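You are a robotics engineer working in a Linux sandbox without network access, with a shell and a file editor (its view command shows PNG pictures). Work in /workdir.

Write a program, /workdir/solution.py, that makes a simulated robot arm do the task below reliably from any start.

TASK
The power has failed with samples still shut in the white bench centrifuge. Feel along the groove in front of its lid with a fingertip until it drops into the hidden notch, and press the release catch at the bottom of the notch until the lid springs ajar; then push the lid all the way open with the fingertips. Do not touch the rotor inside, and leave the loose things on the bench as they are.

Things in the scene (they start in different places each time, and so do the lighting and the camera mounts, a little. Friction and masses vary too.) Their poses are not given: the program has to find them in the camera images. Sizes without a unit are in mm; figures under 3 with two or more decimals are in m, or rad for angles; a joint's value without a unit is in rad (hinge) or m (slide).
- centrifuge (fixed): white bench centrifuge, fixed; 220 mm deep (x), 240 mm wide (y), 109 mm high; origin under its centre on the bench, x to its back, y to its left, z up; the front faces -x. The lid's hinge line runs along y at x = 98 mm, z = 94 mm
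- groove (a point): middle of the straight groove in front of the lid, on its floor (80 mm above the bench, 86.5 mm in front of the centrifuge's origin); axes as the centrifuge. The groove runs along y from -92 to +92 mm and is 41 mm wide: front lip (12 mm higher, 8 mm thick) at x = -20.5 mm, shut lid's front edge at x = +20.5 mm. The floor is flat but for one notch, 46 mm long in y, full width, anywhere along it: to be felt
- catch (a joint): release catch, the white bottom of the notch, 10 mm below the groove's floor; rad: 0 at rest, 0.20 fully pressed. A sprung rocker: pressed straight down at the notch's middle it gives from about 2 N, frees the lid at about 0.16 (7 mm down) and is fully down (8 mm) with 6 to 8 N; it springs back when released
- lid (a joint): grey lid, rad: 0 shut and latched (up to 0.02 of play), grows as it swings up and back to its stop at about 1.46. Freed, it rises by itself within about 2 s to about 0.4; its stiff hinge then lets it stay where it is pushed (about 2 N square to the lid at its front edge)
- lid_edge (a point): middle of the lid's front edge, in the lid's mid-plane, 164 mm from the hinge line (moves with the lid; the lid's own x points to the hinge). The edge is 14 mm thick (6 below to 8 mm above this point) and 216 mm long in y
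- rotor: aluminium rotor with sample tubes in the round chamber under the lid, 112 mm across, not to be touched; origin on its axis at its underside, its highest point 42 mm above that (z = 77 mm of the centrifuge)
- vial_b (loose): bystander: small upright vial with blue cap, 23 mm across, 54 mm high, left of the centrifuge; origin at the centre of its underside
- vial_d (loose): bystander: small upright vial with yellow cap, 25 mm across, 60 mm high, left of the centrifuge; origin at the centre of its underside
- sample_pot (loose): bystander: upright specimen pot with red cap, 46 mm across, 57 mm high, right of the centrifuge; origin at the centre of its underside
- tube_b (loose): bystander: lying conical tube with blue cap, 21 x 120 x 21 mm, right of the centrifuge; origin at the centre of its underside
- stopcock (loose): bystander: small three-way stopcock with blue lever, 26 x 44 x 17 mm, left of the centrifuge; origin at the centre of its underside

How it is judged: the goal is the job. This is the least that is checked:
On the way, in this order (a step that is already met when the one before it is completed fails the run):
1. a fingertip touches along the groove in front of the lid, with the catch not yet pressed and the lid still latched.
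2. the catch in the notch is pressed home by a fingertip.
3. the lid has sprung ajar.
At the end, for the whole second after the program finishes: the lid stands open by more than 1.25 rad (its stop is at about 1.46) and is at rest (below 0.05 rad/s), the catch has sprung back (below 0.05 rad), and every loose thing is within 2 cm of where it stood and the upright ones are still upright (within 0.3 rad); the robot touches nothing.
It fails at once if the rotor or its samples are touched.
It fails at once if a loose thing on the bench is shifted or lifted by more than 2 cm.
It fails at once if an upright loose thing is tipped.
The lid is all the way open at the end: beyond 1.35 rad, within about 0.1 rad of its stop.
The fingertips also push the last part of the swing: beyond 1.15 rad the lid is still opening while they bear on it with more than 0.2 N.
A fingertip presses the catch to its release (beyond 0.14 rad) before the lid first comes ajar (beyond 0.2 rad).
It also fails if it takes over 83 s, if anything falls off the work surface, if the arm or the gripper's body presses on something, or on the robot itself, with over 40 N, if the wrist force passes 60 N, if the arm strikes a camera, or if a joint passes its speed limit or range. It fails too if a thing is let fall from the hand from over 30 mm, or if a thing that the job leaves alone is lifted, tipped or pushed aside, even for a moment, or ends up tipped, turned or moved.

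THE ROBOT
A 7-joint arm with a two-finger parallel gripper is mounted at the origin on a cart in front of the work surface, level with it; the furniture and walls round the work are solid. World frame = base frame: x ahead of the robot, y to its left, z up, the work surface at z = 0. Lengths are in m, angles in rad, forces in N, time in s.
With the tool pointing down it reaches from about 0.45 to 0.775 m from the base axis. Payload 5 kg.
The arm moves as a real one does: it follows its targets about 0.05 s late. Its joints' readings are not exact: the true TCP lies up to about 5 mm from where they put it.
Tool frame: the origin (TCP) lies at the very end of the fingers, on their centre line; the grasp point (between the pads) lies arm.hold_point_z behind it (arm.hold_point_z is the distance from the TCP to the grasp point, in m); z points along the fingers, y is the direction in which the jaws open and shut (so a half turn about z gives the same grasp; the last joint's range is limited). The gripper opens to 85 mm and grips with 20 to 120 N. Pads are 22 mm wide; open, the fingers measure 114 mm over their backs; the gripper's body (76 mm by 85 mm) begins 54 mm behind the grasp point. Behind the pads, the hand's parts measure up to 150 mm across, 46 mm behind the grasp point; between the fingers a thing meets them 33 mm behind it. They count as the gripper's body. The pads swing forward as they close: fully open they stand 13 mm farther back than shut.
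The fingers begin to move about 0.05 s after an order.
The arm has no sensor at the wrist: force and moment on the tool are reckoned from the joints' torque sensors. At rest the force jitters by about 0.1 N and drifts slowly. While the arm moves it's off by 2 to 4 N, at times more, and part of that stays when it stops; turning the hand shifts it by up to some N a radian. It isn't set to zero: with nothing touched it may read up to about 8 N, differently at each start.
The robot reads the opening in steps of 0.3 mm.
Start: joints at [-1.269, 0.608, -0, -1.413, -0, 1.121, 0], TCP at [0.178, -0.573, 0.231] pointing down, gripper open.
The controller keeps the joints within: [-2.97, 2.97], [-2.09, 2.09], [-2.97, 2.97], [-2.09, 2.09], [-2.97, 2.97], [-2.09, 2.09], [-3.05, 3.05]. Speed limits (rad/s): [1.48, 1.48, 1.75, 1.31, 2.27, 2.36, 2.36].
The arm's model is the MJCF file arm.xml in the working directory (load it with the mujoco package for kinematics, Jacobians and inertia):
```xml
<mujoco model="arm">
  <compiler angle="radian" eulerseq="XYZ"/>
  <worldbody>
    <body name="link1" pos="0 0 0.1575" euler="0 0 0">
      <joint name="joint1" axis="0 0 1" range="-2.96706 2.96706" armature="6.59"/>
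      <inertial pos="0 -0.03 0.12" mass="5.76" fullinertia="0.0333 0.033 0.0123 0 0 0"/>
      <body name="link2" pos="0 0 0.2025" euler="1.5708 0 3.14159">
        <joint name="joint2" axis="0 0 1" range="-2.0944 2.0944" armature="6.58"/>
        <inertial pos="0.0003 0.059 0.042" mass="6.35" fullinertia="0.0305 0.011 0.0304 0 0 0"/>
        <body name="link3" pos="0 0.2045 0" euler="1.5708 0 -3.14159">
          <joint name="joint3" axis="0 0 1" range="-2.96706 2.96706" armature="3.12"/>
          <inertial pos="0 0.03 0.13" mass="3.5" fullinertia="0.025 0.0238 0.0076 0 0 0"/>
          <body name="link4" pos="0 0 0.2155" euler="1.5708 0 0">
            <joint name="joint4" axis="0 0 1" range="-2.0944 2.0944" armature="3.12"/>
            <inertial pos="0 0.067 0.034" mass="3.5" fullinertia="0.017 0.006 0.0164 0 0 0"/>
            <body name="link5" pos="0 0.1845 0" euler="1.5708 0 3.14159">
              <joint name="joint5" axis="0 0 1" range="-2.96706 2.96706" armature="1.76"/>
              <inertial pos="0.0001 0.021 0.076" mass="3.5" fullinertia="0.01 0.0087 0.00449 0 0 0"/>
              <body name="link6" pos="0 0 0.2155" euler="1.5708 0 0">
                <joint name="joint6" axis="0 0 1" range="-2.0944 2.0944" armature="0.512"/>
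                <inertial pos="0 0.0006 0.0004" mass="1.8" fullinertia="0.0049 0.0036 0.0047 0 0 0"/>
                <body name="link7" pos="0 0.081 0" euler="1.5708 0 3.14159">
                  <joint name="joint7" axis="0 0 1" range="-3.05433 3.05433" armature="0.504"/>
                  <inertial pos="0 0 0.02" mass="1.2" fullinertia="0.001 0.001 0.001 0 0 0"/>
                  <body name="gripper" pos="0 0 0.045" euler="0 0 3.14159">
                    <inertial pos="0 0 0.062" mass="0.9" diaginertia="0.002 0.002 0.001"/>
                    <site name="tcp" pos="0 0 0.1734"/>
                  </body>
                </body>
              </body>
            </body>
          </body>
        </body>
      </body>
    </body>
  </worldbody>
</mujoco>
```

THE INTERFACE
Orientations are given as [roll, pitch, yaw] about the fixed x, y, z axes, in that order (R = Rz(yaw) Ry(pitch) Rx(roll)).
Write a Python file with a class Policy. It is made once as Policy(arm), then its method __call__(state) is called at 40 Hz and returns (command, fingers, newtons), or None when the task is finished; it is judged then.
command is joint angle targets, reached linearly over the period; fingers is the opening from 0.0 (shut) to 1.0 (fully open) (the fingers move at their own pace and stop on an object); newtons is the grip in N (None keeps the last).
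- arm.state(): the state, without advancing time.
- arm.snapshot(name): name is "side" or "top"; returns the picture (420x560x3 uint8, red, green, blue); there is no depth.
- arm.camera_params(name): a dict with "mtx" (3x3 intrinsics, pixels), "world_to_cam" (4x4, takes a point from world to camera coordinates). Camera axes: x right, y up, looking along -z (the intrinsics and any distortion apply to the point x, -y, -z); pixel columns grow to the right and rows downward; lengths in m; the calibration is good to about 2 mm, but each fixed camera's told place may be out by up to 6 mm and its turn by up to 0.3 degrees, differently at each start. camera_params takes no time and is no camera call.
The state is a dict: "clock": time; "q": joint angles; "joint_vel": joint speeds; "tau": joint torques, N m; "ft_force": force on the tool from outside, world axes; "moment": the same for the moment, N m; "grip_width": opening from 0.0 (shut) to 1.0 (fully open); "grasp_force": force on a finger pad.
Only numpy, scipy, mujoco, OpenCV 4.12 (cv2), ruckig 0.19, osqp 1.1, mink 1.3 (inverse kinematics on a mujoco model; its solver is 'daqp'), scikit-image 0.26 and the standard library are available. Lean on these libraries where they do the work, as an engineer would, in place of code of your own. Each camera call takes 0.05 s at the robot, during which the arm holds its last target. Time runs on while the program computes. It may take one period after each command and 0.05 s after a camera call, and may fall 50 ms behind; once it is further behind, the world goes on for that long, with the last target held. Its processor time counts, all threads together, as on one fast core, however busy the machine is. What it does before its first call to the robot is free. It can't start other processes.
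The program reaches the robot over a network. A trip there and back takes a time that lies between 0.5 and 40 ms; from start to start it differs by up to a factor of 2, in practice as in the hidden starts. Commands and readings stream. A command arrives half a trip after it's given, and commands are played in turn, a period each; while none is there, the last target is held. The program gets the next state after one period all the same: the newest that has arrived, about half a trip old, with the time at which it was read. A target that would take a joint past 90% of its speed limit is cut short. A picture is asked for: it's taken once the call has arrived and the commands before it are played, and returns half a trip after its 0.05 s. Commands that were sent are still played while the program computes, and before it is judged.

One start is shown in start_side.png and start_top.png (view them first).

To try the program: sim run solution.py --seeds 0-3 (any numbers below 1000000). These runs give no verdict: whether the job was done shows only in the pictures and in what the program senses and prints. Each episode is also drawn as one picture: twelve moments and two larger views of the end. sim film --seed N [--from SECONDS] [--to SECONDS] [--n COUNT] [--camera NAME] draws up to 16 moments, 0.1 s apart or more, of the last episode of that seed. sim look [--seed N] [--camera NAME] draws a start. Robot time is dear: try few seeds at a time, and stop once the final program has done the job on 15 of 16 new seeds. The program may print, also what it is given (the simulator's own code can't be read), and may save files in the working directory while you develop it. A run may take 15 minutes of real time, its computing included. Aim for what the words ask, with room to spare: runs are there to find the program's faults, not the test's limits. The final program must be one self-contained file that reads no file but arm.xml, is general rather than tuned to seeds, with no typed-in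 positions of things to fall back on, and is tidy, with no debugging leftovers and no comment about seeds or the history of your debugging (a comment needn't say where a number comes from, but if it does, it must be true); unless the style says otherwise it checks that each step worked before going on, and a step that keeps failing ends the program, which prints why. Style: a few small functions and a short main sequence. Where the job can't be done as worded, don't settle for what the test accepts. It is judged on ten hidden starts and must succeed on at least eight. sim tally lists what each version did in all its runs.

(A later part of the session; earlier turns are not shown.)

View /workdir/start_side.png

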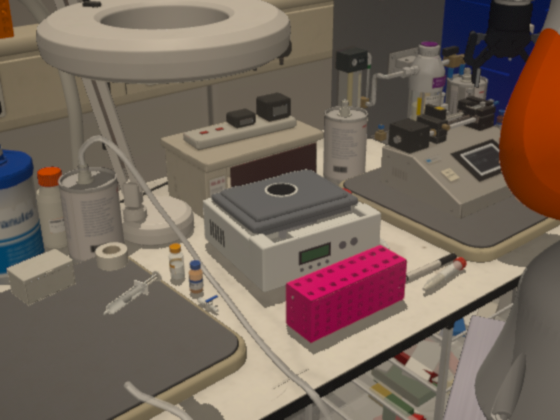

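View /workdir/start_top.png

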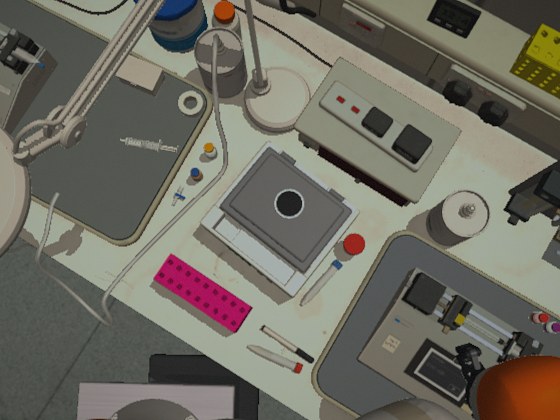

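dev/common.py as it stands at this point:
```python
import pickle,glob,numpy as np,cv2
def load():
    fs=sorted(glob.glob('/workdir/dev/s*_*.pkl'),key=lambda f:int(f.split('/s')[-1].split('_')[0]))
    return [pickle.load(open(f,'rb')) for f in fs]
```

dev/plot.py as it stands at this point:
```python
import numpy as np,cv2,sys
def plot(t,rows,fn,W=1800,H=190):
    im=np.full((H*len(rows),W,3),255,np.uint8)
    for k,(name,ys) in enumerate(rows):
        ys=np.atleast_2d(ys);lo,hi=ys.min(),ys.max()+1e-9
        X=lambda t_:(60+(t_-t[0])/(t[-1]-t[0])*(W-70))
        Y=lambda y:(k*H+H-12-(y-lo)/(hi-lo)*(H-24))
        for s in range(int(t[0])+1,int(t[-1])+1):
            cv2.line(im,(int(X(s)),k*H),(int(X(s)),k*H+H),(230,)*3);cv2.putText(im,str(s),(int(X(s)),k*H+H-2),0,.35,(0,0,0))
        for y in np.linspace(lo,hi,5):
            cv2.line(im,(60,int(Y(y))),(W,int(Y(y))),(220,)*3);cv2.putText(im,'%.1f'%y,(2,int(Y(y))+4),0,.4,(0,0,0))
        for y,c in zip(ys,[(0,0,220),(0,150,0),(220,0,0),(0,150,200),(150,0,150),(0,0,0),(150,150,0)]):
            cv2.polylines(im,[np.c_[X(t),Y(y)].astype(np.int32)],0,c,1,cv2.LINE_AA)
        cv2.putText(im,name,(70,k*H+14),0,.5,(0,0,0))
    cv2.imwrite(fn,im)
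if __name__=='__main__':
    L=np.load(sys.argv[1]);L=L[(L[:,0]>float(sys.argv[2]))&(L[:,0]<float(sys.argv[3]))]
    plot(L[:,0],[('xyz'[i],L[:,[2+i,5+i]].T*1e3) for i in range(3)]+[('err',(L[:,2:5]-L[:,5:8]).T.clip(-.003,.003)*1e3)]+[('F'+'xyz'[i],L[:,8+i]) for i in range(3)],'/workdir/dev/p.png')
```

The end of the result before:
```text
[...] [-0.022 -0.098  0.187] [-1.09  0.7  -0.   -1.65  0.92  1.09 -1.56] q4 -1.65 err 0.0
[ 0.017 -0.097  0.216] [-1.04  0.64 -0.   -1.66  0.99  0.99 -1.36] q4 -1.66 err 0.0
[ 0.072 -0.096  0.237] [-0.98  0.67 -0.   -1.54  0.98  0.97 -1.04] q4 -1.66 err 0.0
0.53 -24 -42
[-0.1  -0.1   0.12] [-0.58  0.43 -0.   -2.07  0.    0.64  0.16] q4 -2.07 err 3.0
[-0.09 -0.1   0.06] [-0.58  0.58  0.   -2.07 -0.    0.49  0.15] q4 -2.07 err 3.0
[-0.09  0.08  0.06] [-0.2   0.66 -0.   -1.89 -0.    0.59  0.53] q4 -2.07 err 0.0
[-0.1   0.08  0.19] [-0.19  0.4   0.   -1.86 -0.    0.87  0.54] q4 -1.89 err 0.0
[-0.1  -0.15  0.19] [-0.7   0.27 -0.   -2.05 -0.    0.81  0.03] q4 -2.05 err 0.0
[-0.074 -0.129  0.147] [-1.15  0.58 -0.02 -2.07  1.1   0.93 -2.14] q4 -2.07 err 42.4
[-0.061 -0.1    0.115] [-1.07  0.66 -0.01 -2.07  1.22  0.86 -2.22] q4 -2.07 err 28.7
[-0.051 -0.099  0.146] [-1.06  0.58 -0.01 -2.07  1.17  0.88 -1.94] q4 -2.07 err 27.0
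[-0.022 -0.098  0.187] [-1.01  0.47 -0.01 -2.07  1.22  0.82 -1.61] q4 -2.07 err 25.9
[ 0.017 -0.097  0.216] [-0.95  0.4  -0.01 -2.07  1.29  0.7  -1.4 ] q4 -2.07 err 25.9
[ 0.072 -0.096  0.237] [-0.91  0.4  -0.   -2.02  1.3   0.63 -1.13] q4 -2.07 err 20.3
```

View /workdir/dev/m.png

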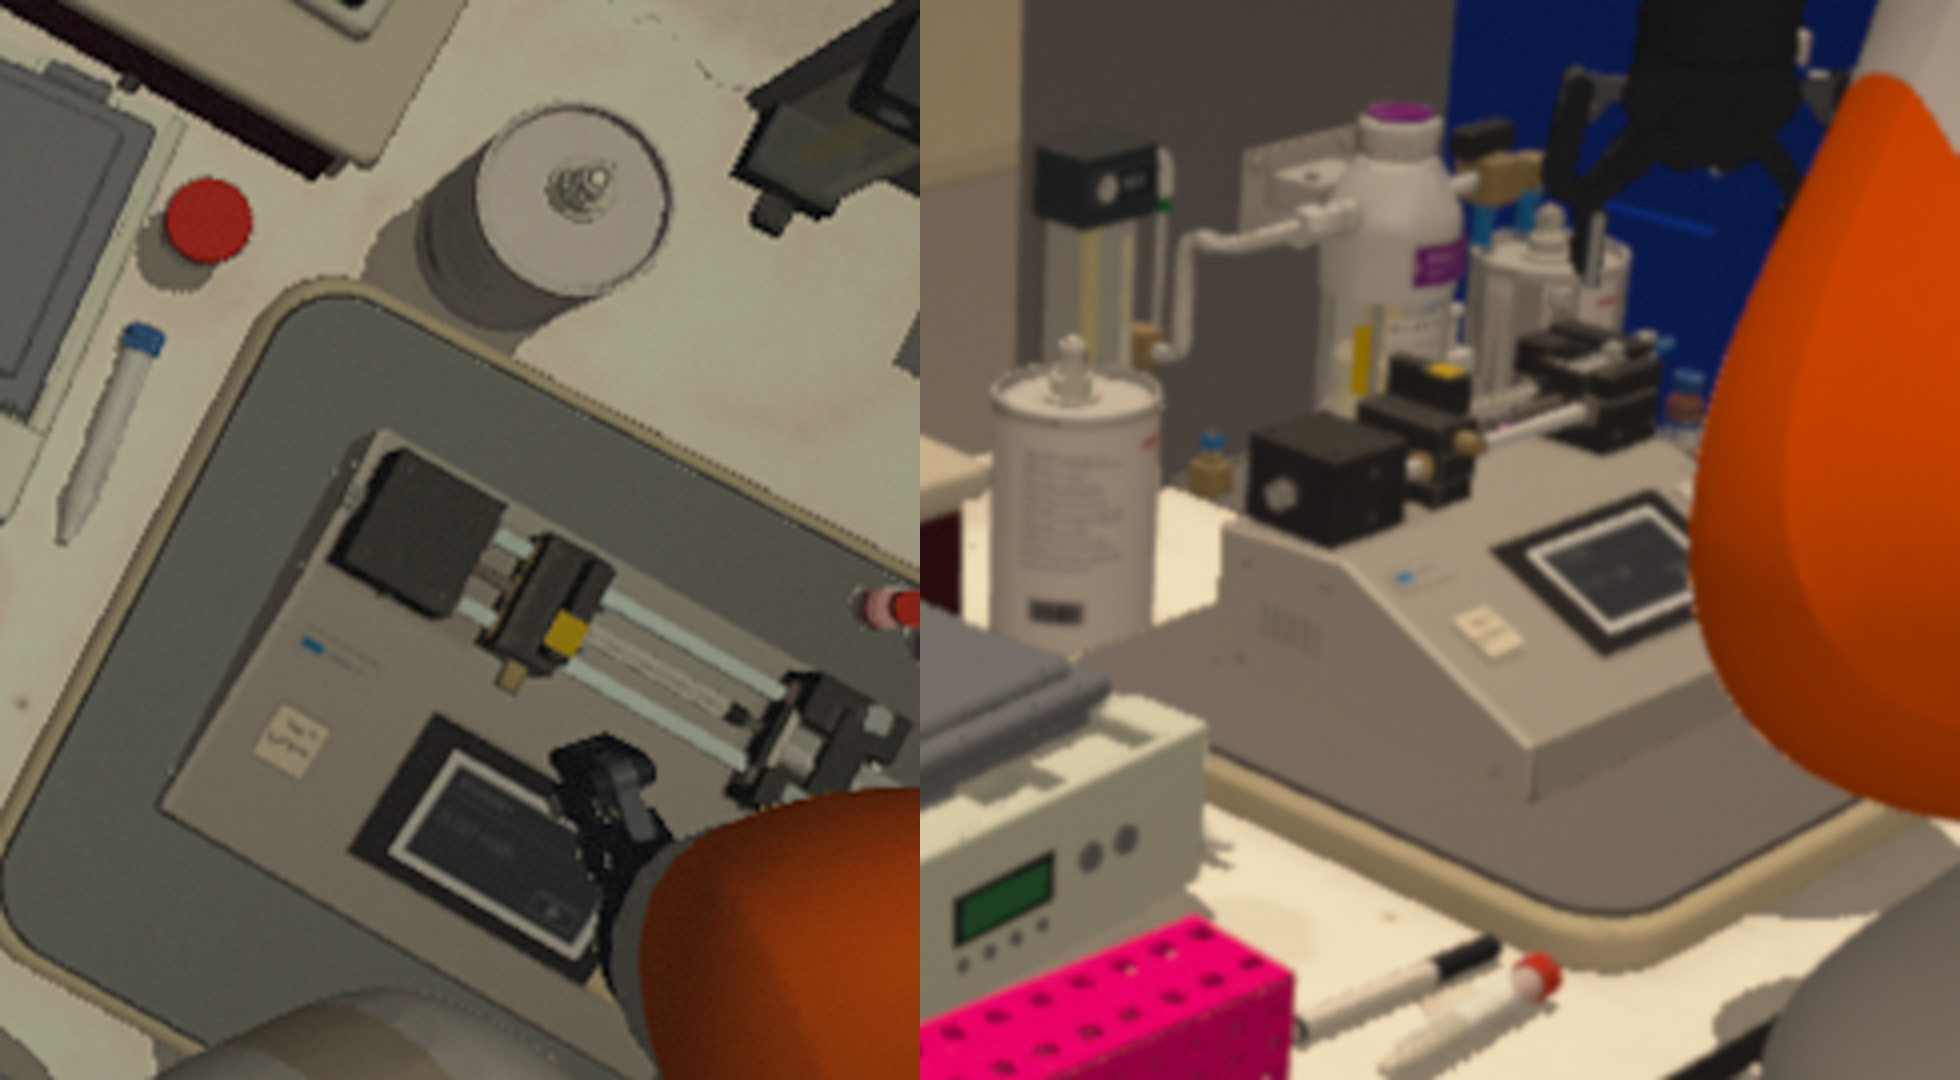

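```bash
cd /workdir; cat > solution.py <<'E'
"""Open the unpowered centrifuge: feel for the notch, press its catch, push the lid open.

Lengths are in m. Positions, directions and forces are in the centrifuge's frame (x to its
back, y to its left, z up), which is first found by camera and then corrected by touch.
"""
import cv2
import mink
import mujoco
import numpy as np
import ruckig
from scipy.spatial.transform import Rotation, Slerp

DT = 0.025
X, Y, Z = np.eye(3)

# The centrifuge.
GROOVE_X, GROOVE_END, FLOOR_Z, LIP_Z = -0.0865, 0.092, 0.080, 0.092
NOTCH_LENGTH, CATCH_Z = 0.046, 0.070
HINGE = np.array([0.098, 0.0, 0.094])
LID_LENGTH, LID_HALF_WIDTH, LID_BELOW, LID_ABOVE = 0.164, 0.108, 0.006, 0.008
LID_FRONT_X = HINGE[0] - LID_LENGTH
WINDOW = np.array([0.024, 0.0, 0.109])  # centre of the lid's round window
WINDOW_MM, RING_MM = 25, 30             # radii of its dark glass and its white ring

# The shut fingertips.
TIP_HALF_X, TIP_HALF_Y = 0.011, 0.008
DOWN = np.diag([1.0, -1.0, -1.0])       # pointing down, jaws along the groove
GRIP_N = 60.0

TOUCH_N, SLIDE_N, PRESS_N, CRASH_N = 5.0, 6.0, 14.0, 30.0
TRIES = 3


class Failure(Exception):
    """A step did not work; the message says why."""


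def unit(v):
    return v / np.linalg.norm(v)


# ---------------------------------------------------------------- seeing

class View:
    """A log-brightness picture that can be looked up at world points."""

    def __init__(self, arm, name):
        self.image = np.log(arm.snapshot(name).mean(axis=2, dtype=np.float32) + 8)
        self.camera = arm.camera_params(name)

    def at(self, points):
        pose = self.camera["world_to_cam"]
        rays = (points @ pose[:3, :3].T + pose[:3, 3]) * [1, -1, -1] @ self.camera["mtx"].T
        pixels = (rays[..., :2] / rays[..., 2:]).astype(np.float32)
        return cv2.remap(self.image, pixels, None, cv2.INTER_LINEAR)


def level_grid(xs, ys, z):
    return np.stack(np.broadcast_arrays(xs[:, None], ys[None, :], z), axis=-1)


def find_window(view, xs, ys):
    """World position of the lid's ringed window, searched for on a 1 mm grid."""
    size = RING_MM + 6
    radius = np.hypot(*np.mgrid[-size:size + 1, -size:size + 1])
    pattern = np.select([radius < WINDOW_MM, radius < RING_MM], [0, 1], 0.6).astype(np.float32)
    grid = level_grid(xs, ys, WINDOW[2])
    match = cv2.matchTemplate(view.at(grid), pattern, cv2.TM_CCOEFF_NORMED)
    _, score, _, (column, row) = cv2.minMaxLoc(match)
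    if score < 0.6:
        raise Failure("the window in the centrifuge's lid is not to be seen")
    return grid[row + size, column + size]


def find_axes(view, window):
    """The centrifuge's axes: those along which the lid's outline is sharpest, x away from the arm."""
    grid = level_grid(np.arange(-0.1, 0.08, 0.001), np.arange(-0.125, 0.125, 0.001), -0.007)

    def sharpness(yaw):
        lid = view.at(window + grid @ Rotation.from_euler("z", yaw).as_matrix().T)
        return sum(np.square(np.diff(lid.mean(axis))).sum() for axis in (0, 1))

    yaw = np.arctan2(window[1], window[0])
    for span in (44, 2):
        yaw = max(yaw + np.radians(np.linspace(-span, span, 45)), key=sharpness)
    return Rotation.from_euler("z", yaw).as_matrix()


def find_centrifuge(top, side):
    """Origin and axes of the centrifuge in the world."""
    window = find_window(top, np.arange(0.3, 0.85, 0.001), np.arange(-0.6, 0.3, 0.001))
    axes = find_axes(top, window)
    near = np.arange(-0.08, 0.08, 0.001)
    from_side = find_window(side, window[0] + near, window[1] + near)
    across = side.camera["world_to_cam"][0, :3] * [1, 1, 0]  # the side camera's well-measured direction
    window = window + across * (across @ (from_side - window)) / 2
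    return window - axes @ WINDOW, axes


# ---------------------------------------------------------------- moving

class Hand:
    """Cartesian control of the fingertips. Its motions are generators of joint targets."""

    def __init__(self):
        self.model = mujoco.MjModel.from_xml_path("arm.xml")
        self.commanded = mink.Configuration(self.model)
        self.measured = mink.Configuration(self.model)
        self.tool = mink.FrameTask("tcp", "site", position_cost=1.0, orientation_cost=0.1)
        self.elbow = mink.PostureTask(self.model, cost=[0, 0, 1e-3, 0, 0, 0, 0])
        self.elbow.set_target(np.zeros(7))
        self.limits = [mink.ConfigurationLimit(self.model, min_distance_from_limits=0.015)]
        self.state = None

    def start(self, origin, axes):
        """Take over from the present pose, working in the given frame."""
        self.origin, self.axes = origin, axes
        self.commanded.update(self.state["q"])
        self.target, self.rotation = self.pose()

    def pose(self):
        self.measured.update(self.state["q"])
        tcp = self.measured.get_transform_frame_to_world("tcp", "site").as_matrix()
        return (tcp[:3, 3] - self.origin) @ self.axes, self.axes.T @ tcp[:3, :3]

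    def force(self):
        return self.state["ft_force"] @ self.axes

    def step(self, target, rotation=None):
        self.target = np.array(target)
        if rotation is not None:
            self.rotation = rotation
        self.tool.set_target(mink.SE3.from_rotation_and_translation(
            mink.SO3.from_matrix(self.axes @ self.rotation), self.origin + self.axes @ self.target))
        for _ in range(2):
            velocity = mink.solve_ik(self.commanded, [self.tool, self.elbow], DT, "daqp",
                                     damping=1e-8, limits=self.limits)
            self.commanded.integrate_inplace(velocity, DT)
        yield self.commanded.q

    def wait(self, seconds):
        for _ in range(round(seconds / DT)):
            yield from self.step(self.target)

    def move(self, target, rotation=None, speed=0.15):
        """Go straight to a pose, through what should be free space."""
        start, travel, zero = self.target, np.array(target) - self.target, self.force()
        ends = Rotation.from_matrix([self.rotation, self.rotation if rotation is None else rotation])
        length = max(np.linalg.norm(travel), 0.2 * (ends[0].inv() * ends[1]).magnitude(), 1e-4)
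        turn = Slerp([0, 1], ends)
        for distance in ramp(length, speed, 0.4):
            share = np.clip(distance / length, 0, 1)
            yield from self.step(start + share * travel, turn(share).as_matrix())
            if np.linalg.norm(self.force() - zero) > CRASH_N:
                raise Failure("the hand ran into something")

    def shift(self, offset):
        yield from self.move(self.target + offset)

    def touch(self, direction, reach, speed):
        """Advance until something resists and rest against it; return where, or None."""
        yield from self.wait(0.15)
        zero = self.force()
        for _ in range(round(reach / speed / DT)):
            yield from self.step(self.target + direction * speed * DT)
            if (zero - self.force()) @ direction > TOUCH_N:
                yield from self.wait(0.15)
                if (zero - self.force()) @ direction > TOUCH_N:
                    contact = self.pose()[0]
                    yield from self.step(contact)
                    return contact
        return None

    def calibrate(self, direction, reach, speed, expected, what):
        """Touch a known face and shift the frame so that the tips are at `expected` along that axis."""
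        contact = yield from self.touch(direction, reach, speed)
        if contact is None:
            raise Failure(f"did not feel {what}")
        axis = np.abs(direction)
        error = axis * (contact @ axis - expected)
        self.origin = self.origin + self.axes @ error
        self.target = self.target - error
        print(f"felt {what}, {1000 * error.sum():+.1f} mm from where it was expected")


def ramp(distance, speed, acceleration):
    """Jerk-limited progress from 0 to `distance`, one value a period."""
    request, trajectory = ruckig.InputParameter(1), ruckig.Trajectory(1)
    request.current_position, request.target_position = [0.0], [distance]
    request.max_velocity, request.max_acceleration = [speed], [acceleration]
    request.max_jerk = [10 * acceleration]
    ruckig.Ruckig(1).calculate(request, trajectory)
    return [trajectory.at_time(t)[0][0] for t in np.arange(DT, trajectory.duration + DT, DT)]


# ---------------------------------------------------------------- the job

def find_groove(hand):
    """Correct the frame's height on the front lip and its depth on the lid's front edge."""
    corner = np.array([GROOVE_X - 0.014, -GROOVE_END - 0.005, LIP_Z])
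    yield from hand.shift(0.03 * Z)
    yield from hand.move(corner + 0.15 * Z, DOWN, speed=0.25)
    yield from hand.move(corner + 0.009 * Z)
    yield from hand.calibrate(-Z, 0.018, 0.004, LIP_Z, "the front lip")
    yield from hand.shift(0.004 * Z)
    yield from hand.move([hand.target[0] + 0.005, -0.06, hand.target[2]])
    yield from hand.calibrate(X, 0.036, 0.01, LID_FRONT_X - TIP_HALF_X, "the lid's front edge")
    yield from hand.move([GROOVE_X, *hand.target[1:]])


def drops(hand):
    """Whether the fingertips sink below the groove's floor here; if not, they rest on it."""
    floor = yield from hand.touch(-Z, hand.target[2] - FLOOR_Z + 0.0045, 0.003)
    return floor is None


def slide(hand, direction):
    """Slide along the floor, pressing lightly; return True when the fingertips have dropped."""
    last = GROOVE_END - NOTCH_LENGTH / 2
    while hand.target @ direction < last:
        yield from hand.wait(0.15)
        zero = hand.force()
        if (yield from drops(hand)):
            return True
        yield from hand.shift(-0.0002 * Z)
        yield from hand.wait(0.1)
        while hand.target @ direction < last:
            force = hand.force() - zero
            if force[2] < 0.3 * SLIDE_N or -force @ direction > 3 * SLIDE_N:
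                break
            yield from hand.step(hand.target + DT * (0.015 * direction + 1e-4 * (force[2] - SLIDE_N) * Z))
        yield from hand.shift(0.001 * Z)
    return False


def feel_for_notch(hand):
    """Feel along the groove from one end; if the notch is right there, come from the other."""
    for direction in (Y, -Y):
        yield from hand.move([GROOVE_X, hand.target[1], FLOOR_Z + 0.004])
        yield from hand.move([GROOVE_X, -0.06 * direction[1], FLOOR_Z + 0.004])
        wall = -direction[1] * (GROOVE_END - TIP_HALF_Y)
        yield from hand.calibrate(-direction, 0.045, 0.012, wall, "the groove's end")
        yield from hand.shift(0.004 * direction - 0.002 * Z)
        start = hand.target[1]
        if (yield from slide(hand, direction)) and abs(hand.target[1] - start) > 0.03:
            break
    else:
        raise Failure("the fingertips did not drop anywhere along the groove")
    walls = []
    for way in (direction, -direction):
        walls.append((yield from hand.touch(way, NOTCH_LENGTH, 0.012)))
        if walls[-1] is None:
            raise Failure("the dip in the groove is longer than the notch")
        yield from hand.shift(-0.01 * way)
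    print(walls)
    return np.mean(walls, axis=0)[1]


def press_catch(hand, notch_y):
    """Press the catch down until it is home."""
    yield from hand.move([GROOVE_X - 0.003, notch_y, CATCH_Z + 0.002])
    yield from hand.wait(0.2)
    zero = hand.force()
    while (spare := PRESS_N - (hand.force() - zero)[2]) > 1 and hand.target[2] > CATCH_Z - 0.011:
        yield from hand.step(hand.target - Z * DT * min(0.005, 3e-4 * spare))
    print(hand.pose()[0])
    yield from hand.wait(2.5)
    View(hand.arm, "side"); View(hand.arm, "top")
    yield from hand.move([*hand.target[:2], FLOOR_Z + 0.02])
    yield from hand.move([GROOVE_X - 0.014, notch_y, 0.19])


def open_centrifuge(arm, hand):
    hand.arm = arm
    hand.start(*find_centrifuge(View(arm, "top"), View(arm, "side")))
    yield from find_groove(hand)
    notch_y = yield from feel_for_notch(hand)
    yield from press_catch(hand, notch_y)
    yield from hand.move([-0.1, -0.16, 0.19])
    yield from hand.wait(0.5)
    View(hand.arm, "side"); View(hand.arm, "top")


class Policy:
    def __init__(self, arm):
        self.hand = Hand()
        self.job = open_centrifuge(arm, self.hand)

    def __call__(self, state):
        self.hand.state = state
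        try:
            return next(self.job), 0.0, GRIP_N
        except StopIteration:
            return None
        except Failure as reason:
            print(f"stopped: {reason}")
            return None
E
cat > dev/hook.py <<'E'

import pickle as _pk, os as _os
_P=Policy
class _Arm:
    def __init__(s,a): s.a=a; s.snaps=[]; s.hand=None
    def snapshot(s,n):
        im=s.a.snapshot(n); h=s.hand
        s.snaps.append((n,h.state['clock'],im,s.a.camera_params(n),getattr(h,'origin',None),getattr(h,'axes',None))); return im
    def __getattr__(s,k): return getattr(s.a,k)
class Policy(_P):
    def __init__(s,arm):
        s.A=_Arm(arm); super().__init__(s.A); s.A.hand=s.hand; s.log=[]
    def __call__(s,st):
        r=super().__call__(st); h=s.hand
        if hasattr(h,'target'): s.log.append(np.r_[st['clock'],0,h.target,h.pose()[0],h.force(),st['q']])
        if r is None:
            i=len(_os.listdir('/workdir/dev/runs'))//2
            np.save('/workdir/dev/runs/%d.npy'%i,s.log); _pk.dump(s.A.snaps,open('/workdir/dev/runs/%d.pkl'%i,'wb')); print('log',i,'q4',np.array(s.log)[:,14].min().round(3))
        return r
E
mkdir -p dev/runs; cat > dev/go.sh <<'E'
cd /workdir; cat solution.py dev/hook.py > dev/t.py; sim run dev/t.py --seeds $1
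E
cd dev; cat > v1.py <<'E'
import sys;sys.path.insert(0,'..')
from common import *
from solution import *
import time
class A:
    def __init__(s,d):s.d=d
    def snapshot(s,n):return s.d[n][0]
    def camera_params(s,n):return s.d[n][1]
for d in load():
    t=time.process_time();o,R=find_centrifuge(View(A(d),'top'),View(A(d),'side'));print(o.round(4),np.degrees(np.arctan2(R[1,0],R[0,0])).round(2),round(time.process_time()-t,2))
E
python v1.py && bash go.sh 1-1; python plot.py runs/0.npy 5 99
```

View /workdir/dev/p.png

```text
[ 0.4953 -0.2378  0.    ] -29.95 0.26
[ 0.502  -0.2707  0.    ] -25.84 0.22
[ 0.496  -0.2471  0.    ] -37.01 0.21
[ 0.4895 -0.2854  0.    ] -31.75 0.2
[ 0.4863 -0.2451  0.    ] -26.52 0.21
[ 0.4787 -0.2775  0.    ] -33.21 0.21
[ 0.5096 -0.2367  0.    ] -28.31 0.21
[ 0.487  -0.2645  0.    ] -39.73 0.2
[ 0.5161 -0.2517  0.    ] -32.59 0.2
[ 0.5199 -0.2539  0.    ] -25.42 0.2
[ 0.49   -0.2511  0.    ] -28.37 0.21
[ 0.4744 -0.2665  0.    ] -38.8 0.2
seed 1: ran (41.08 s, 0.2 s of it while the program computed)
  peaks (forces smoothed over 0.04 s; joint_speed as a share of its limit): {'wrist_N': 14.92, 'joint_speed': 0.32}
  printed:
    felt the front lip, -2.4 mm from where it was expected
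    felt the lid's front edge, +6.2 mm from where it was expected
    felt the groove's end, -3.5 mm from where it was expected
    [array([-0.08651798, -0.00970076,  0.07552551]), array([-0.08653356, -0.04329185,  0.07549574])]
    [-0.09019074 -0.02648292  0.06239983]
    log 0 q4 -1.883
seed 1 drawn, picture: /workdir/pics/film_14_1.png
1 run
```

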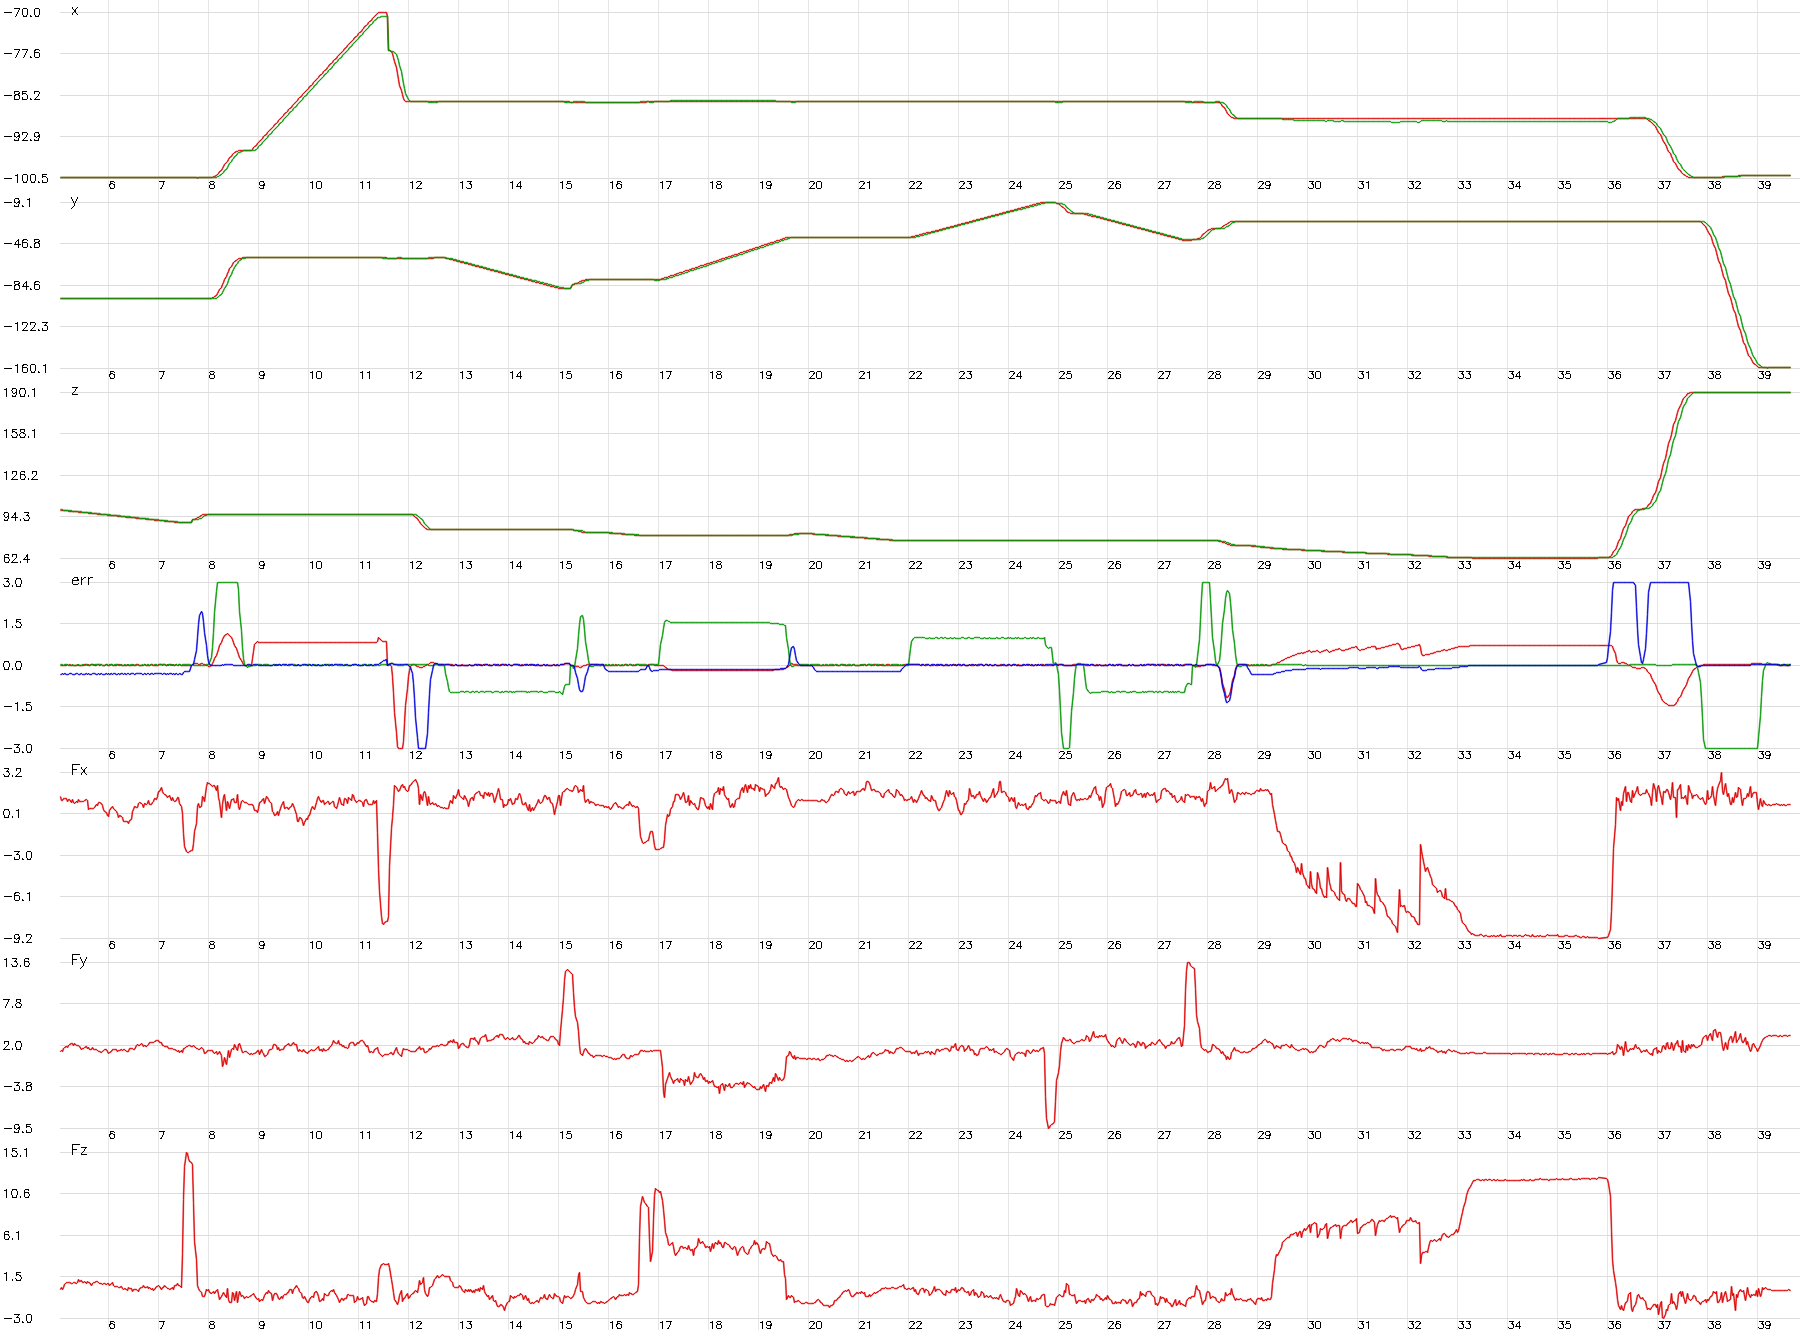

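```bash
cd /workdir/dev; python -c "
import pickle,cv2,numpy as np
S=pickle.load(open('runs/0.pkl','rb'))
f=lambda s,r:cv2.resize(s[2][r][...,::-1],None,fx=4,fy=4,interpolation=cv2.INTER_CUBIC)
a=np.s_[70:260,180:410];b=np.s_[110:300,180:410]
cv2.imwrite('m.png',np.vstack([np.hstack([f(S[2],a),f(S[3],b)]),np.hstack([f(S[4],a),f(S[5],b)])]))"
```

View /workdir/dev/m.png

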